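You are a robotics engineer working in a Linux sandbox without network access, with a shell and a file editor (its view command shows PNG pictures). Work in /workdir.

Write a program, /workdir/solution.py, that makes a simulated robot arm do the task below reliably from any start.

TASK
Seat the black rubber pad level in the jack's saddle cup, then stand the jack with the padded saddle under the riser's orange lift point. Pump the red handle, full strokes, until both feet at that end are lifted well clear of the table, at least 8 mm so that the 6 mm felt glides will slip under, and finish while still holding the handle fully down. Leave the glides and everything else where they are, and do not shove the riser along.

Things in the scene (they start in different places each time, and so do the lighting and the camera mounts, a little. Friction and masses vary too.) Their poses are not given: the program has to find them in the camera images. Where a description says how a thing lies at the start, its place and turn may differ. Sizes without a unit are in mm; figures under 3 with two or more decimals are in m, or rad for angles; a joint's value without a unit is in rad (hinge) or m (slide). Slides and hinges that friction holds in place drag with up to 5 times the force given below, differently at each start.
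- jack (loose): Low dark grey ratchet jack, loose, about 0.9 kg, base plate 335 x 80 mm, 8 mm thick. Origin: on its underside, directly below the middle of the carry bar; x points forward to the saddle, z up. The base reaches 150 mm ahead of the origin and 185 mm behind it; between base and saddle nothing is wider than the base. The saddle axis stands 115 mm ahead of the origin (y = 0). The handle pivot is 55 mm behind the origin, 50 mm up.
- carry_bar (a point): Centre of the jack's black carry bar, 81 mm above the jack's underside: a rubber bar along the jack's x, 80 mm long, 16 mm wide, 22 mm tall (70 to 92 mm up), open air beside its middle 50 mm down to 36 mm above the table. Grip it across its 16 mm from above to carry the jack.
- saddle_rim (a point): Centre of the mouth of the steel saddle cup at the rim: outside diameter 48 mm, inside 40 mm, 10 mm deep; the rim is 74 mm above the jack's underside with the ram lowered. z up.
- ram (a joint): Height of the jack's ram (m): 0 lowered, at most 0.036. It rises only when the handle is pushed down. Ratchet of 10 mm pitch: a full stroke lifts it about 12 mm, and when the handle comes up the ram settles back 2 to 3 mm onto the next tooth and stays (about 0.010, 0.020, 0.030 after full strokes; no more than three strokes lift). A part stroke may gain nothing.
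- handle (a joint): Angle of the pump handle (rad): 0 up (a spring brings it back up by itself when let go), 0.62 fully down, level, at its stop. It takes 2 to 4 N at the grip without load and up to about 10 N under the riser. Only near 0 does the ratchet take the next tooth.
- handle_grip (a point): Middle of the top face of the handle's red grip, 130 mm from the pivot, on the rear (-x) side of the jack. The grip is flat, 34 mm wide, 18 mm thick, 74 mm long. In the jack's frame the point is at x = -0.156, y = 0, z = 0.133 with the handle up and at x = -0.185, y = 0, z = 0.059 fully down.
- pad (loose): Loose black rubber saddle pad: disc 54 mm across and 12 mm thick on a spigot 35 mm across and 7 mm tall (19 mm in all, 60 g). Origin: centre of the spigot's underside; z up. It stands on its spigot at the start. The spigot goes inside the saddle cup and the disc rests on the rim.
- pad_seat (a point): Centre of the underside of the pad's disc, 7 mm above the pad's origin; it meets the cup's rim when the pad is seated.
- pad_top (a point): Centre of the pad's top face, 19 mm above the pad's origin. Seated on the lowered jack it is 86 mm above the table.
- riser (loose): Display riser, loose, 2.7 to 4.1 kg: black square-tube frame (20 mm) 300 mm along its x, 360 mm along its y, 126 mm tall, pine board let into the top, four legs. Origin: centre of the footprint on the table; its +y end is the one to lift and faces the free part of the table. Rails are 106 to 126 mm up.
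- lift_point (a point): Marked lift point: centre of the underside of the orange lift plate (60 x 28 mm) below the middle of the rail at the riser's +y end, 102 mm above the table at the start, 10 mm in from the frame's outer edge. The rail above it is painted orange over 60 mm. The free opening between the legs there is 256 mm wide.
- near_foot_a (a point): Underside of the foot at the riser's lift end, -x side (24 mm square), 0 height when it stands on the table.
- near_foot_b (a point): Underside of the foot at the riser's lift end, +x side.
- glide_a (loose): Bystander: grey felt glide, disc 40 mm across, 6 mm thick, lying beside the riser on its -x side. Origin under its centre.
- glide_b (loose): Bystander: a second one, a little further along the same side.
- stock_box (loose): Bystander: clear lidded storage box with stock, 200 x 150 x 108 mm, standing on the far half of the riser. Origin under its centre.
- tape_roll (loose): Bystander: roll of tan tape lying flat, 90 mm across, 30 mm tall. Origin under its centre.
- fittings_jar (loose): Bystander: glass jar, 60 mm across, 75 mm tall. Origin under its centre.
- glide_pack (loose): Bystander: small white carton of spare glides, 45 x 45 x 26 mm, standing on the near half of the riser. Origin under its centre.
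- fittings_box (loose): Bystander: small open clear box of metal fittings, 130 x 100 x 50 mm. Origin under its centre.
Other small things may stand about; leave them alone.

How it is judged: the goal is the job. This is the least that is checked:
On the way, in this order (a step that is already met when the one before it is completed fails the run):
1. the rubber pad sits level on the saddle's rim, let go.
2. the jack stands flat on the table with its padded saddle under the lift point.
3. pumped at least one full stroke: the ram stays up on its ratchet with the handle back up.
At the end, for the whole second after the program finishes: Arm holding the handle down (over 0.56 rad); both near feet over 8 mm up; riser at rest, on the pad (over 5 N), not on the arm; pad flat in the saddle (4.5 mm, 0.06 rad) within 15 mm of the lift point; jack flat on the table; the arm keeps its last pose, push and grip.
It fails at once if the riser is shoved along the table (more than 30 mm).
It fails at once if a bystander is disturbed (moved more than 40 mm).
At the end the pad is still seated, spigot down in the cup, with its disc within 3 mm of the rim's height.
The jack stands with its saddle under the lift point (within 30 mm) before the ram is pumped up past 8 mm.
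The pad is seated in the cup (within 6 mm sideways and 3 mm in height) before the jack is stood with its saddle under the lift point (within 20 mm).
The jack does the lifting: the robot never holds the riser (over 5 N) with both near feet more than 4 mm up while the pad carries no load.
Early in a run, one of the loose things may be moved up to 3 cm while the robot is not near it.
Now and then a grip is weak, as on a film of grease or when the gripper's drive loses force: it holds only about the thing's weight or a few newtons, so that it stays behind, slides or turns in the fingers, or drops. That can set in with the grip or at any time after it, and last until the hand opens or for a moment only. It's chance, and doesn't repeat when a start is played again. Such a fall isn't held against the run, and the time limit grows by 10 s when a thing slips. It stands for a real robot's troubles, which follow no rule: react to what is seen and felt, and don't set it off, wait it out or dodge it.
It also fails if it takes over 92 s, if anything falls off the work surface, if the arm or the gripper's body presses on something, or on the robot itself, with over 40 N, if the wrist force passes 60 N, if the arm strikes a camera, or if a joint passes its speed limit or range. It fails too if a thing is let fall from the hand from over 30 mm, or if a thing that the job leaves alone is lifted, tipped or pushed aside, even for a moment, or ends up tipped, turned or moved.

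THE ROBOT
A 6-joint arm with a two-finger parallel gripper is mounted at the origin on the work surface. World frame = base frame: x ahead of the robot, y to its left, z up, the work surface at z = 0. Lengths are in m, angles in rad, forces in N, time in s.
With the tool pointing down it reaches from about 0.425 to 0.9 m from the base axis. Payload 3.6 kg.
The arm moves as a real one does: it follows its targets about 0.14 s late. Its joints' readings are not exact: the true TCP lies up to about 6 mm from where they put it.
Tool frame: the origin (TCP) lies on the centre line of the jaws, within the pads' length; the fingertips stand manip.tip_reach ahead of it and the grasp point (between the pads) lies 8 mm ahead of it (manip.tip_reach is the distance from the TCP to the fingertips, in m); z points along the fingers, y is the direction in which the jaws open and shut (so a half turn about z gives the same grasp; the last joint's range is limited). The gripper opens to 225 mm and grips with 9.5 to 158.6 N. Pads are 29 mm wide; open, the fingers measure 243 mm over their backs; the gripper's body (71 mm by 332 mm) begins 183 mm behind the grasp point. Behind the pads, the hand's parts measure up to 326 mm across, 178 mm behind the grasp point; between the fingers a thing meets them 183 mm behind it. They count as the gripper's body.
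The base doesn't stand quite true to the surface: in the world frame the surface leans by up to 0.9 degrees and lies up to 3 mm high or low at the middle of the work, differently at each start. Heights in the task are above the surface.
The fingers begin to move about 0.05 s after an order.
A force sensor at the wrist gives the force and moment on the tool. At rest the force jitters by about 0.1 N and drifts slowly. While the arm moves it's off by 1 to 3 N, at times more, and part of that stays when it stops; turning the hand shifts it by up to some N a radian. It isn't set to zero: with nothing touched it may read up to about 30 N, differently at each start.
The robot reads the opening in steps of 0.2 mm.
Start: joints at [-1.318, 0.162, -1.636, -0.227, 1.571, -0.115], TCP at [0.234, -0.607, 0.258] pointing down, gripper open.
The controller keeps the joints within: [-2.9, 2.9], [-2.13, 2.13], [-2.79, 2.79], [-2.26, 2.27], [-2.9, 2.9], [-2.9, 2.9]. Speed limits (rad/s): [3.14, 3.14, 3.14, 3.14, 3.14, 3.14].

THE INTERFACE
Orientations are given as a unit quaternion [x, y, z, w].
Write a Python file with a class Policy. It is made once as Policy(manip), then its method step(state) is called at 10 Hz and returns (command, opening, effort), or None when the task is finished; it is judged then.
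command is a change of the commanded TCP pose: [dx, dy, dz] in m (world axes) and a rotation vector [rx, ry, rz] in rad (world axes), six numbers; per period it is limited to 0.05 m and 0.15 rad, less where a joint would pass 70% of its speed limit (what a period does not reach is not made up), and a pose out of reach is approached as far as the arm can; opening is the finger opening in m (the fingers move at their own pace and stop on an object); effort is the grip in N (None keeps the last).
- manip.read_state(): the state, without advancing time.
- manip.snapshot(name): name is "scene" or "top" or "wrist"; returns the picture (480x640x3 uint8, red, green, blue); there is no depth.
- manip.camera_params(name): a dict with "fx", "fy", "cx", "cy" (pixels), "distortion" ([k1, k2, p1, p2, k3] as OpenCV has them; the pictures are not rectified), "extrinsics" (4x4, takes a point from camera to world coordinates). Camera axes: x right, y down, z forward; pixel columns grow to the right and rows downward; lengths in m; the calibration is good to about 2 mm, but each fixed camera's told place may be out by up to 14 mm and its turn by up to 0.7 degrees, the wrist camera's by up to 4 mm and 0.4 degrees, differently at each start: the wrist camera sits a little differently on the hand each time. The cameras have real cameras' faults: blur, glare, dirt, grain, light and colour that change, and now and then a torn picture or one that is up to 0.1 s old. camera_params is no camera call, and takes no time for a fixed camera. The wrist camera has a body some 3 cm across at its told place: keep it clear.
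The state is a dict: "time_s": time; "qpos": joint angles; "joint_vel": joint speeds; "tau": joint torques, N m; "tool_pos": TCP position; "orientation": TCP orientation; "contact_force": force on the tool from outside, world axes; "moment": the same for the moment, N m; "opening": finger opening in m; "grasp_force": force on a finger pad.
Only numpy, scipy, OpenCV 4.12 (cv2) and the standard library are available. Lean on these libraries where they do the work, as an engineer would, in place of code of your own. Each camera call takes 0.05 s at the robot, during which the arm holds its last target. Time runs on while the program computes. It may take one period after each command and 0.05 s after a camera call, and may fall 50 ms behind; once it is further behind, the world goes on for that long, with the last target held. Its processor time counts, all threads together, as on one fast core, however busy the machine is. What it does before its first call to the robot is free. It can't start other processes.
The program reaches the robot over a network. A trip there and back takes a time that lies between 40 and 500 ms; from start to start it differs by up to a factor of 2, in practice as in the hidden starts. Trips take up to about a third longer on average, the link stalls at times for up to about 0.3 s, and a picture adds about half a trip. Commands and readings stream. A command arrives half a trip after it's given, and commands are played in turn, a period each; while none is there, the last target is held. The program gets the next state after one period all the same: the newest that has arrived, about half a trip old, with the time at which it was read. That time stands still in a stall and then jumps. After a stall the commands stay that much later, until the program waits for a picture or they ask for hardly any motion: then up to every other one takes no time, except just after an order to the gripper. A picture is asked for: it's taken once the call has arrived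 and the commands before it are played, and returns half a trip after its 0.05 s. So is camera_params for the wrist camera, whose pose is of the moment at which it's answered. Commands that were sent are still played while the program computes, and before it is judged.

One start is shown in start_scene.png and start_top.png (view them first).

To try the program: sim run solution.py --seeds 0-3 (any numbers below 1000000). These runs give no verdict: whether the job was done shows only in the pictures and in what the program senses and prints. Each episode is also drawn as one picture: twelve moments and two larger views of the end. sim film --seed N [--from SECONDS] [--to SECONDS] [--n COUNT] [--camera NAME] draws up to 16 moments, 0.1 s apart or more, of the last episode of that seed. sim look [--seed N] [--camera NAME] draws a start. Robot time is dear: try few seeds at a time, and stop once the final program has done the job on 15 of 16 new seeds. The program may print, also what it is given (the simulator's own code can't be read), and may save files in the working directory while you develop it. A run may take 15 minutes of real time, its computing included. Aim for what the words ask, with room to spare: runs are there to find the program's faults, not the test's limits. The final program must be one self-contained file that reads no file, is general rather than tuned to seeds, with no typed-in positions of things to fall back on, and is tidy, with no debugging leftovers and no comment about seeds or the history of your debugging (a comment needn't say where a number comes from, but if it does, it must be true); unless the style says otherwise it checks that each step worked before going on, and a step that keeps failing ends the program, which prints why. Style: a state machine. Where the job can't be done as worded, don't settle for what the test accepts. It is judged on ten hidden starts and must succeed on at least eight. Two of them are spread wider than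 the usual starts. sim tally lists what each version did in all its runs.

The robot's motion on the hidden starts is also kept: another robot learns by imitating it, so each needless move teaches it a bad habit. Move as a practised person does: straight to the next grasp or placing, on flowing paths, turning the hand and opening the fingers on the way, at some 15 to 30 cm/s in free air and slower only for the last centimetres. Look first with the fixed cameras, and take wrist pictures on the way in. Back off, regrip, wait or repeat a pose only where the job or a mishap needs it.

View /workdir/start_scene.png

View /workdir/start_top.png

```bash
cd /workdir; ls -la; sim --help; sim run --help; sim look --help; sim film --help; nproc; python3 -c "import cv2,scipy,numpy;print(cv2.__version__,scipy.__version__,numpy.__version__)"
```

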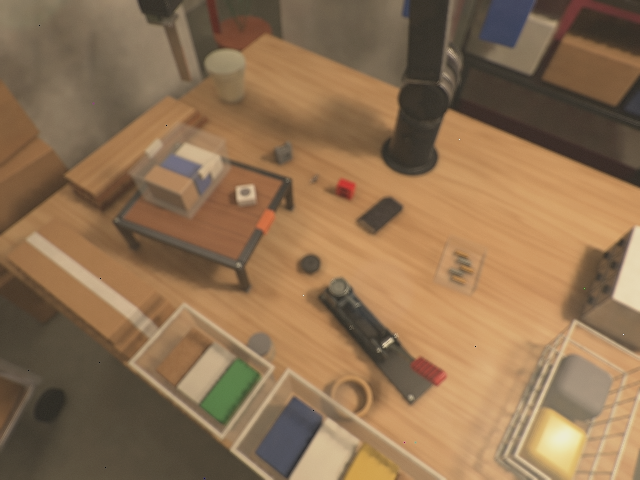

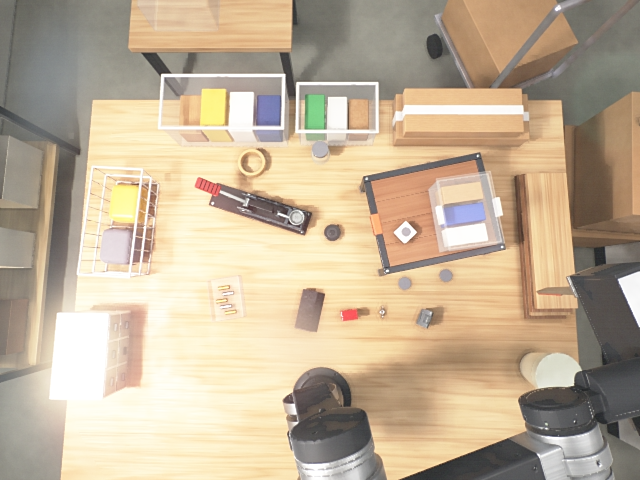

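```text
total 756
drwxr-xr-x  3 agent agent   4096 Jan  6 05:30 .
drwxr-xr-x 23 root  root    4096 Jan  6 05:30 ..
drwxr-xr-x  2 agent agent   4096 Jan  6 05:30 pics
-rw-r--r--  1 agent agent 385737 Jan  1  1970 start_scene.png
-rw-r--r--  1 agent agent 369837 Jan  1  1970 start_top.png
usage: sim [-h] {run,look,film,tally} ...

positional arguments:
  {run,look,film,tally}

options:
  -h, --help            show this help message and exit
usage: sim run [-h] [--seeds SEEDS] [--film] program

positional arguments:
  program

options:
  -h, --help     show this help message and exit
  --seeds SEEDS
  --film
usage: sim look [-h] [--seed SEED] [--camera CAMERA]

options:
  -h, --help       show this help message and exit
  --seed SEED
  --camera CAMERA
usage: sim film [-h] [--seed SEED] [--from START] [--to STOP] [--n N]
                [--camera CAMERA]

options:
  -h, --help       show this help message and exit
  --seed SEED
  --from START
  --to STOP
  --n N
  --camera CAMERA
4
4.12.0 1.16.1 2.3.5
```

```bash
cd /workdir; mkdir -p data; cat > probe.py <<'E'
import numpy as np, cv2, pickle, time, os
class Policy:
    def __init__(s, manip):
        s.m=manip; print([a for a in dir(manip) if not a.startswith('_')], manip.tip_reach)
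    def step(s, st):
        np.set_printoptions(precision=4,suppress=True)
        print(st)
        d={'st':st}
        for n in ['scene','top','wrist']:
            d[n]=s.m.snapshot(n); d[n+'_p']=s.m.camera_params(n); print(n,d[n+'_p'], s.m.read_state()['time_s'])
        k=len(os.listdir('/workdir/data'))
        pickle.dump(d,open('/workdir/data/p%03d.pkl'%k,'wb'))
        return None
E
time sim run probe.py --seeds 0-1; ls data pics; sim look --seed 2; sim tally
```

```text
seed 0: ran (1.82 s)
  peaks (forces smoothed over 0.04 s; joint_speed as a share of its limit): {'wrist_N': 0.28, 'joint_speed': 0.0}
  printed:
    ['PlanningError', 'camera_params', 'read_state', 'snapshot', 'tip_reach'] 0.019
    {'time_s': 0.0, 'qpos': array([-1.3183,  0.1618, -1.6363, -0.2264,  1.5708, -0.1153]), 'joint_vel': array([ 0.0008, -0.0003, -0.001 , -0.0002, -0.0012, -0.0001]), 'tau': array([ -0.1576, -59.1004,  46.0014, -11.1205,  -0.0162,   0.0037]), 'tool_pos': array([ 0.2337, -0.6063,  0.257 ]), 'orientation': array([ 0.8245, -0.5659, -0.0003, -0.0003]), 'contact_force': array([  4.489 ,   8.5272, -14.2766]), 'moment': array([ 0.2829, -0.0175,  0.0798]), 'grasp_force': 0.0, 'opening': 0.224928}
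    scene {'fx': 413.4266666666666, 'fy': 413.4266666666666, 'cx': 319.5, 'cy': 239.5, 'distortion': array([-0.,  0.,  0.,  0.,  0.]), 'extrinsics': array([[-0.5631,  0.7004, -0.4386,  0.9575],
           [ 0.8261,  0.4902, -0.2778,  0.2854],
           [ 0.0204, -0.5188, -0.8547,  1.0111],
           [ 0.    ,  0.    ,  0.    ,  1.    ]])} 0.1167
    top {'fx': 387.2, 'fy': 387.2, 'cx': 323.5, 'cy': 238.7, 'distortion': array([0., 0., 0., 0., 0.]), 'extrinsics': array([[-0.013 , -0.9884,  0.1512,  0.3418],
           [-0.9999,  0.0139,  0.0051, -0.0332],
           [-0.0071, -0.1511, -0.9885,  1.2358],
           [ 0.    ,  0.    ,  0.    ,  1.    ]])} 0.2667
    wrist {'fx': 432.4, 'fy': 432.2, 'cx': 320.5, 'cy': 239.9, 'distortion': array([-0.028 ,  0.0185,  0.    ,  0.    ,  0.    ]), 'extrinsics': array([[-0.9327, -0.3525, -0.0759,  0.2451],
           [-0.3606,  0.9116,  0.1976, -0.6946],
           [-0.0004,  0.2117, -0.9773,  0.5324],
           [ 0.    ,  0.    ,  0.    ,  1.    ]])} 0.4917
seed 1: ran (1.85 s)
  peaks (forces smoothed over 0.04 s; joint_speed as a share of its limit): {'wrist_N': 0.27, 'joint_speed': 0.0}
  printed:
    ['PlanningError', 'camera_params', 'read_state', 'snapshot', 'tip_reach'] 0.019
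    {'time_s': 0.0, 'qpos': array([-1.3183,  0.1618, -1.6363, -0.2264,  1.5708, -0.1153]), 'joint_vel': array([-0.0003,  0.0004, -0.001 , -0.0001,  0.0011,  0.001 ]), 'tau': array([  0.635 , -50.7748,  45.9627, -11.0924,   0.0593,   0.0084]), 'tool_pos': array([ 0.2337, -0.6063,  0.257 ]), 'orientation': array([ 0.8245, -0.5659, -0.0003, -0.0003]), 'contact_force': array([ 1.242 , -8.201 , -3.6834]), 'moment': array([0.0322, 0.0058, 0.0164]), 'grasp_force': 0.0, 'opening': 0.224928}
    scene {'fx': 413.4266666666666, 'fy': 413.4266666666666, 'cx': 319.5, 'cy': 239.5, 'distortion': array([-0.,  0.,  0.,  0.,  0.]), 'extrinsics': array([[-0.5241,  0.7174, -0.4589,  0.9753],
           [ 0.8515,  0.45  , -0.269 ,  0.2756],
           [ 0.0135, -0.5318, -0.8468,  0.9538],
           [ 0.    ,  0.    ,  0.    ,  1.    ]])} 0.125
    top {'fx': 387.2, 'fy': 387.2, 'cx': 323.5, 'cy': 238.7, 'distortion': array([0., 0., 0., 0., 0.]), 'extrinsics': array([[-0.0198, -0.9887,  0.1486,  0.3296],
           [-0.9998,  0.0208,  0.0051, -0.0082],
           [-0.0082, -0.1484, -0.9889,  1.25  ],
           [ 0.    ,  0.    ,  0.    ,  1.    ]])} 0.2833
    wrist {'fx': 432.4, 'fy': 432.2, 'cx': 320.5, 'cy': 239.9, 'distortion': array([-0.028 ,  0.0185,  0.    ,  0.    ,  0.    ]), 'extrinsics': array([[-0.9327, -0.3525, -0.076 ,  0.2451],
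           [-0.3606,  0.9116,  0.1976, -0.6946],
           [-0.0004,  0.2117, -0.9773,  0.5323],
           [ 0.    ,  0.    ,  0.    ,  1.    ]])} 0.5167
2 run
data:
p000.pkl
p001.pkl

pics:
picture: /workdir/pics/look_1.png
version 1, probe.py: 2 runs, on seeds 0-1; peak wrist force 0 N, highest fall 0 mm, largest shift of a thing to be left alone 0 mm
The program as it stands hasn't run.

real	0m5.912s
user	0m0.025s
sys	0m0.008s
```

```bash
cd /workdir; sim run probe.py --seeds 2-13 | grep -E "^seed"; python3 - <<'E'
import pickle,cv2,numpy as np
D=[pickle.load(open('data/p%03d.pkl'%k,'rb')) for k in range(14)]
for n in ['top','scene']:
  for j in range(2):
    ims=[D[k][n][...,::-1] for k in range(j*6,j*6+6)]
    cv2.imwrite(f'm_{n}{j}.png',np.vstack([np.hstack(ims[:3]),np.hstack(ims[3:])]))
cv2.imwrite('w.png',np.hstack([D[k]['wrist'][...,::-1] for k in range(2)]))
for d in D: print(d['top_p']['extrinsics'][:3,3].round(3), d['scene_p']['extrinsics'][:3,3].round(3), d['scene_p']['fx'],d['scene_p']['distortion'],d['top_p']['distortion'])
E
```

View /workdir/m_top0.png

View /workdir/m_top1.png

View /workdir/m_scene0.png

View /workdir/w.png

```text
seed 2: ran (1.79 s)
seed 3: ran (1.83 s)
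seed 4: ran (1.85 s)
seed 5: ran (1.81 s)
seed 6: ran (1.82 s)
seed 7: ran (1.81 s)
seed 8: ran (1.8 s)
seed 9: ran (1.92 s)
seed 10: ran (1.74 s)
seed 11: ran (1.86 s)
seed 12: ran (1.77 s)
seed 13: ran (1.82 s)
[ 0.33  -0.008  1.25 ] [0.975 0.276 0.954] 413.4266666666666 [-0.  0.  0.  0.  0.] [0. 0. 0. 0. 0.]
[ 0.342 -0.033  1.236] [0.957 0.285 1.011] 413.4266666666666 [-0.  0.  0.  0.  0.] [0. 0. 0. 0. 0.]
[ 0.329 -0.009  1.261] [0.971 0.296 0.988] 413.4266666666666 [-0.  0.  0.  0.  0.] [0. 0. 0. 0. 0.]
[ 0.326 -0.018  1.256] [0.961 0.289 0.992] 413.4266666666666 [-0.  0.  0.  0.  0.] [0. 0. 0. 0. 0.]
[ 0.328 -0.02   1.252] [0.981 0.318 0.99 ] 413.4266666666666 [-0.  0.  0.  0.  0.] [0. 0. 0. 0. 0.]
[ 0.329 -0.016  1.237] [0.968 0.274 0.991] 413.4266666666666 [-0.  0.  0.  0.  0.] [0. 0. 0. 0. 0.]
[ 0.365 -0.027  1.25 ] [0.971 0.292 0.996] 413.4266666666666 [-0.  0.  0.  0.  0.] [0. 0. 0. 0. 0.]
[ 0.3   -0.038  1.234] [0.942 0.272 0.97 ] 413.4266666666666 [-0.  0.  0.  0.  0.] [0. 0. 0. 0. 0.]
[ 0.357 -0.006  1.251] [1.    0.299 0.958] 413.4266666666666 [-0.  0.  0.  0.  0.] [0. 0. 0. 0. 0.]
[ 3.460e-01 -1.000e-03  1.257e+00] [0.97  0.31  0.968] 413.4266666666666 [-0.  0.  0.  0.  0.] [0. 0. 0. 0. 0.]
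[ 0.369 -0.034  1.263] [0.97  0.3   0.987] 413.4266666666666 [-0.  0.  0.  0.  0.] [0. 0. 0. 0. 0.]
[ 0.314 -0.014  1.258] [0.945 0.317 0.983] 413.4266666666666 [-0.  0.  0.  0.  0.] [0. 0. 0. 0. 0.]
[0.321 0.005 1.241] [0.952 0.313 0.997] 413.4266666666666 [-0.  0.  0.  0.  0.] [0. 0. 0. 0. 0.]
[ 0.363 -0.017  1.263] [0.986 0.297 0.988] 413.4266666666666 [-0.  0.  0.  0.  0.] [0. 0. 0. 0. 0.]
```

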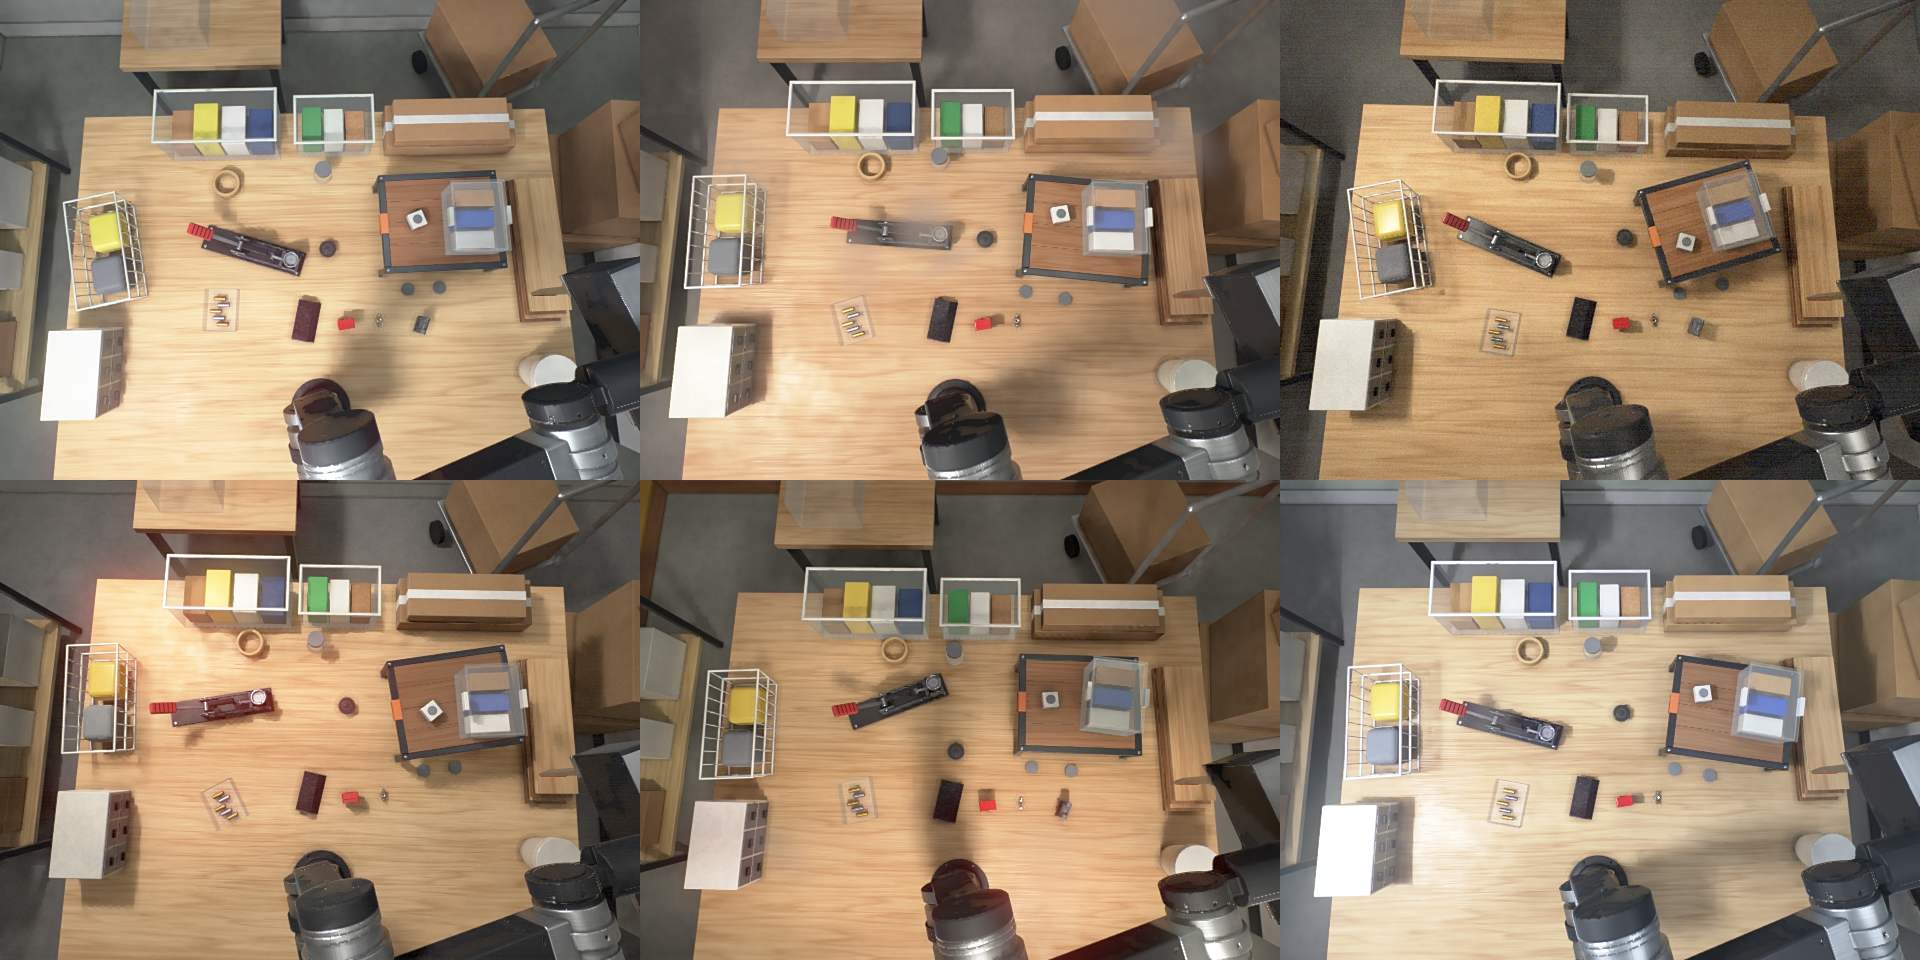

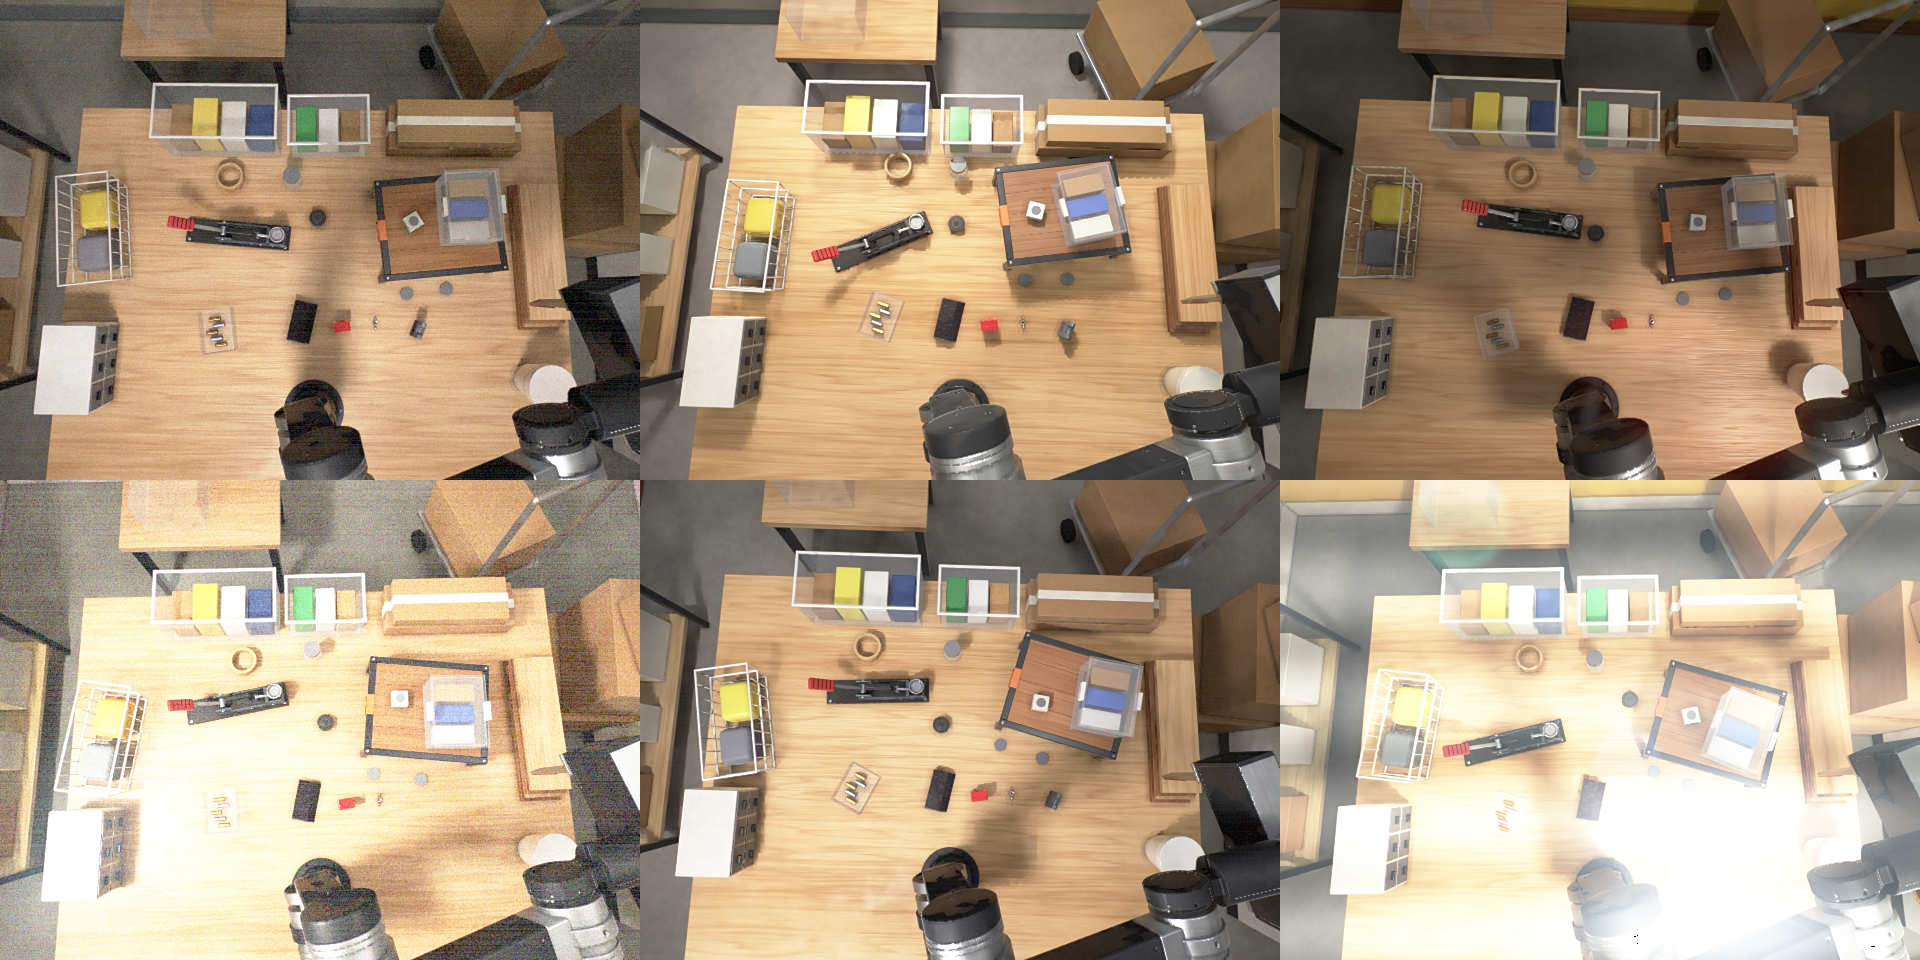

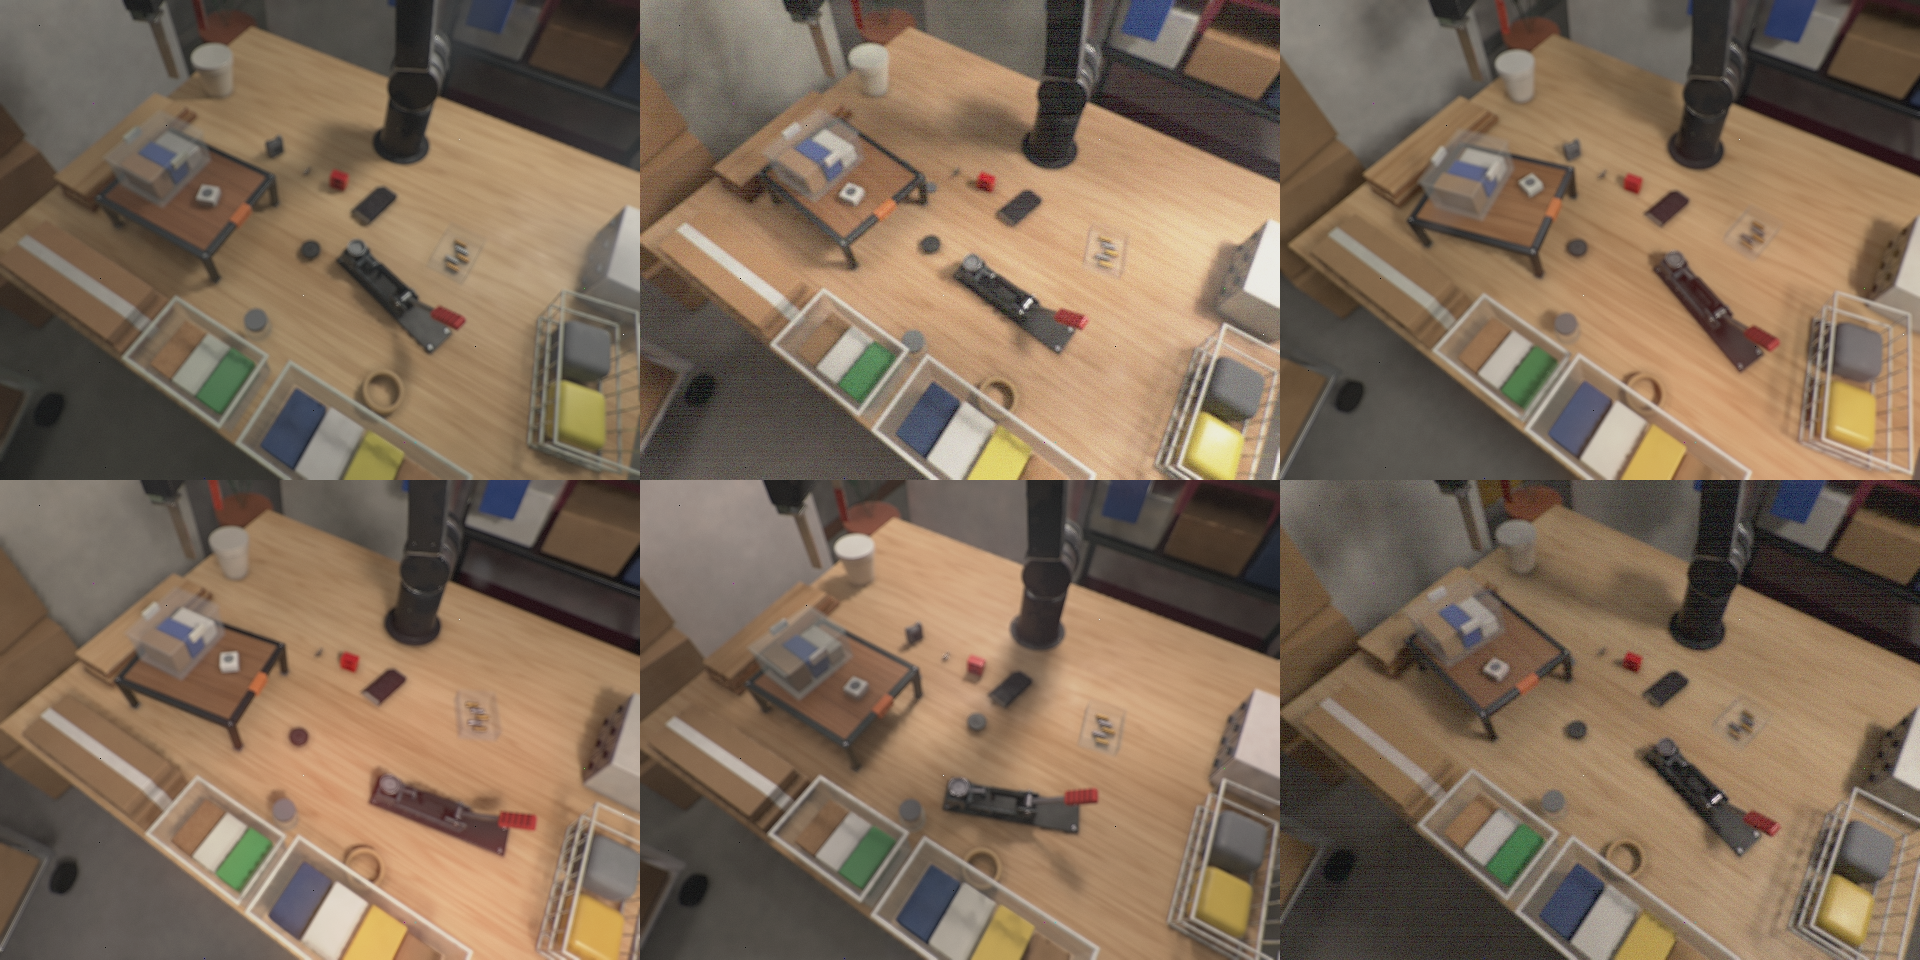

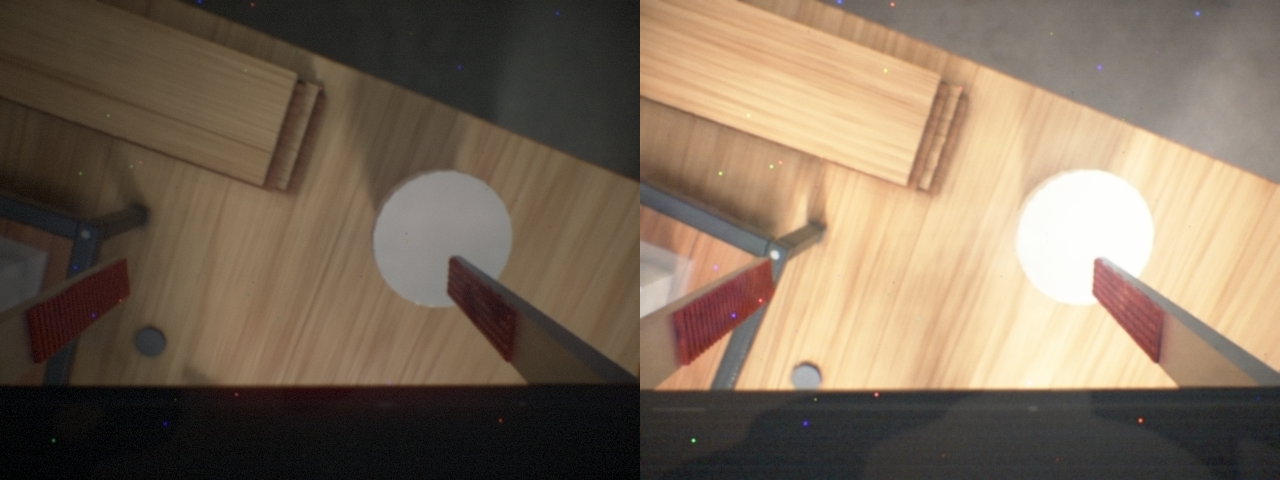

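```bash
cd /workdir; python3 - <<'E'
import pickle,cv2,numpy as np
D=[pickle.load(open('data/p%03d.pkl'%k,'rb')) for k in range(14)]
def ortho(im,p,z,x0=.2,x1=.85,y0=-.65,y1=.55,r=.002):
    X,Y=np.meshgrid(np.arange(x1,x0,-r),np.arange(y1,y0,-r),indexing='ij')
    P=np.stack([X,Y,0*X+z],-1); T=p['extrinsics']; C=(P-T[:3,3])@T[:3,:3]
    u=C[...,0]/C[...,2]*p['fx']+p['cx']; v=C[...,1]/C[...,2]*p['fy']+p['cy']
    return cv2.remap(im,u.astype('f4'),v.astype('f4'),cv2.INTER_CUBIC)[...,::-1]
rows=[]
for k in [1,4,8,11]:
    rows.append(np.hstack([ortho(D[k]['top'],D[k]['top_p'],.01),ortho(D[k]['scene'],D[k]['scene_p'],.01),ortho(D[k]['scene'],D[k]['scene_p'],.126)]))
cv2.imwrite('o.png',np.vstack(rows))
from scipy.spatial.transform import Rotation as R
for d in D[:4]:
    T=np.eye(4);T[:3,:3]=R.from_quat(d['st']['orientation']).as_matrix();T[:3,3]=d['st']['tool_pos']
    print((np.linalg.inv(T)@d['wrist_p']['extrinsics']).round(4))
E
```

View /workdir/o.png

```text
[[ 1.100e-03 -9.775e-01 -2.108e-01  8.630e-02]
 [ 1.000e+00  1.100e-03 -1.000e-04  2.110e-02]
 [ 3.000e-04 -2.108e-01  9.775e-01 -2.754e-01]
 [ 0.000e+00  0.000e+00  0.000e+00  1.000e+00]]
[[ 1.100e-03 -9.775e-01 -2.108e-01  8.630e-02]
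 [ 1.000e+00  1.100e-03 -1.000e-04  2.110e-02]
 [ 3.000e-04 -2.108e-01  9.775e-01 -2.754e-01]
 [ 0.000e+00  0.000e+00  0.000e+00  1.000e+00]]
[[ 1.100e-03 -9.775e-01 -2.108e-01  8.630e-02]
 [ 1.000e+00  1.100e-03 -1.000e-04  2.110e-02]
 [ 3.000e-04 -2.108e-01  9.775e-01 -2.754e-01]
 [ 0.000e+00  0.000e+00  0.000e+00  1.000e+00]]
[[ 1.100e-03 -9.775e-01 -2.108e-01  8.630e-02]
 [ 1.000e+00  1.100e-03 -1.000e-04  2.110e-02]
 [ 3.000e-04 -2.108e-01  9.775e-01 -2.754e-01]
 [ 0.000e+00  0.000e+00  0.000e+00  1.000e+00]]
```

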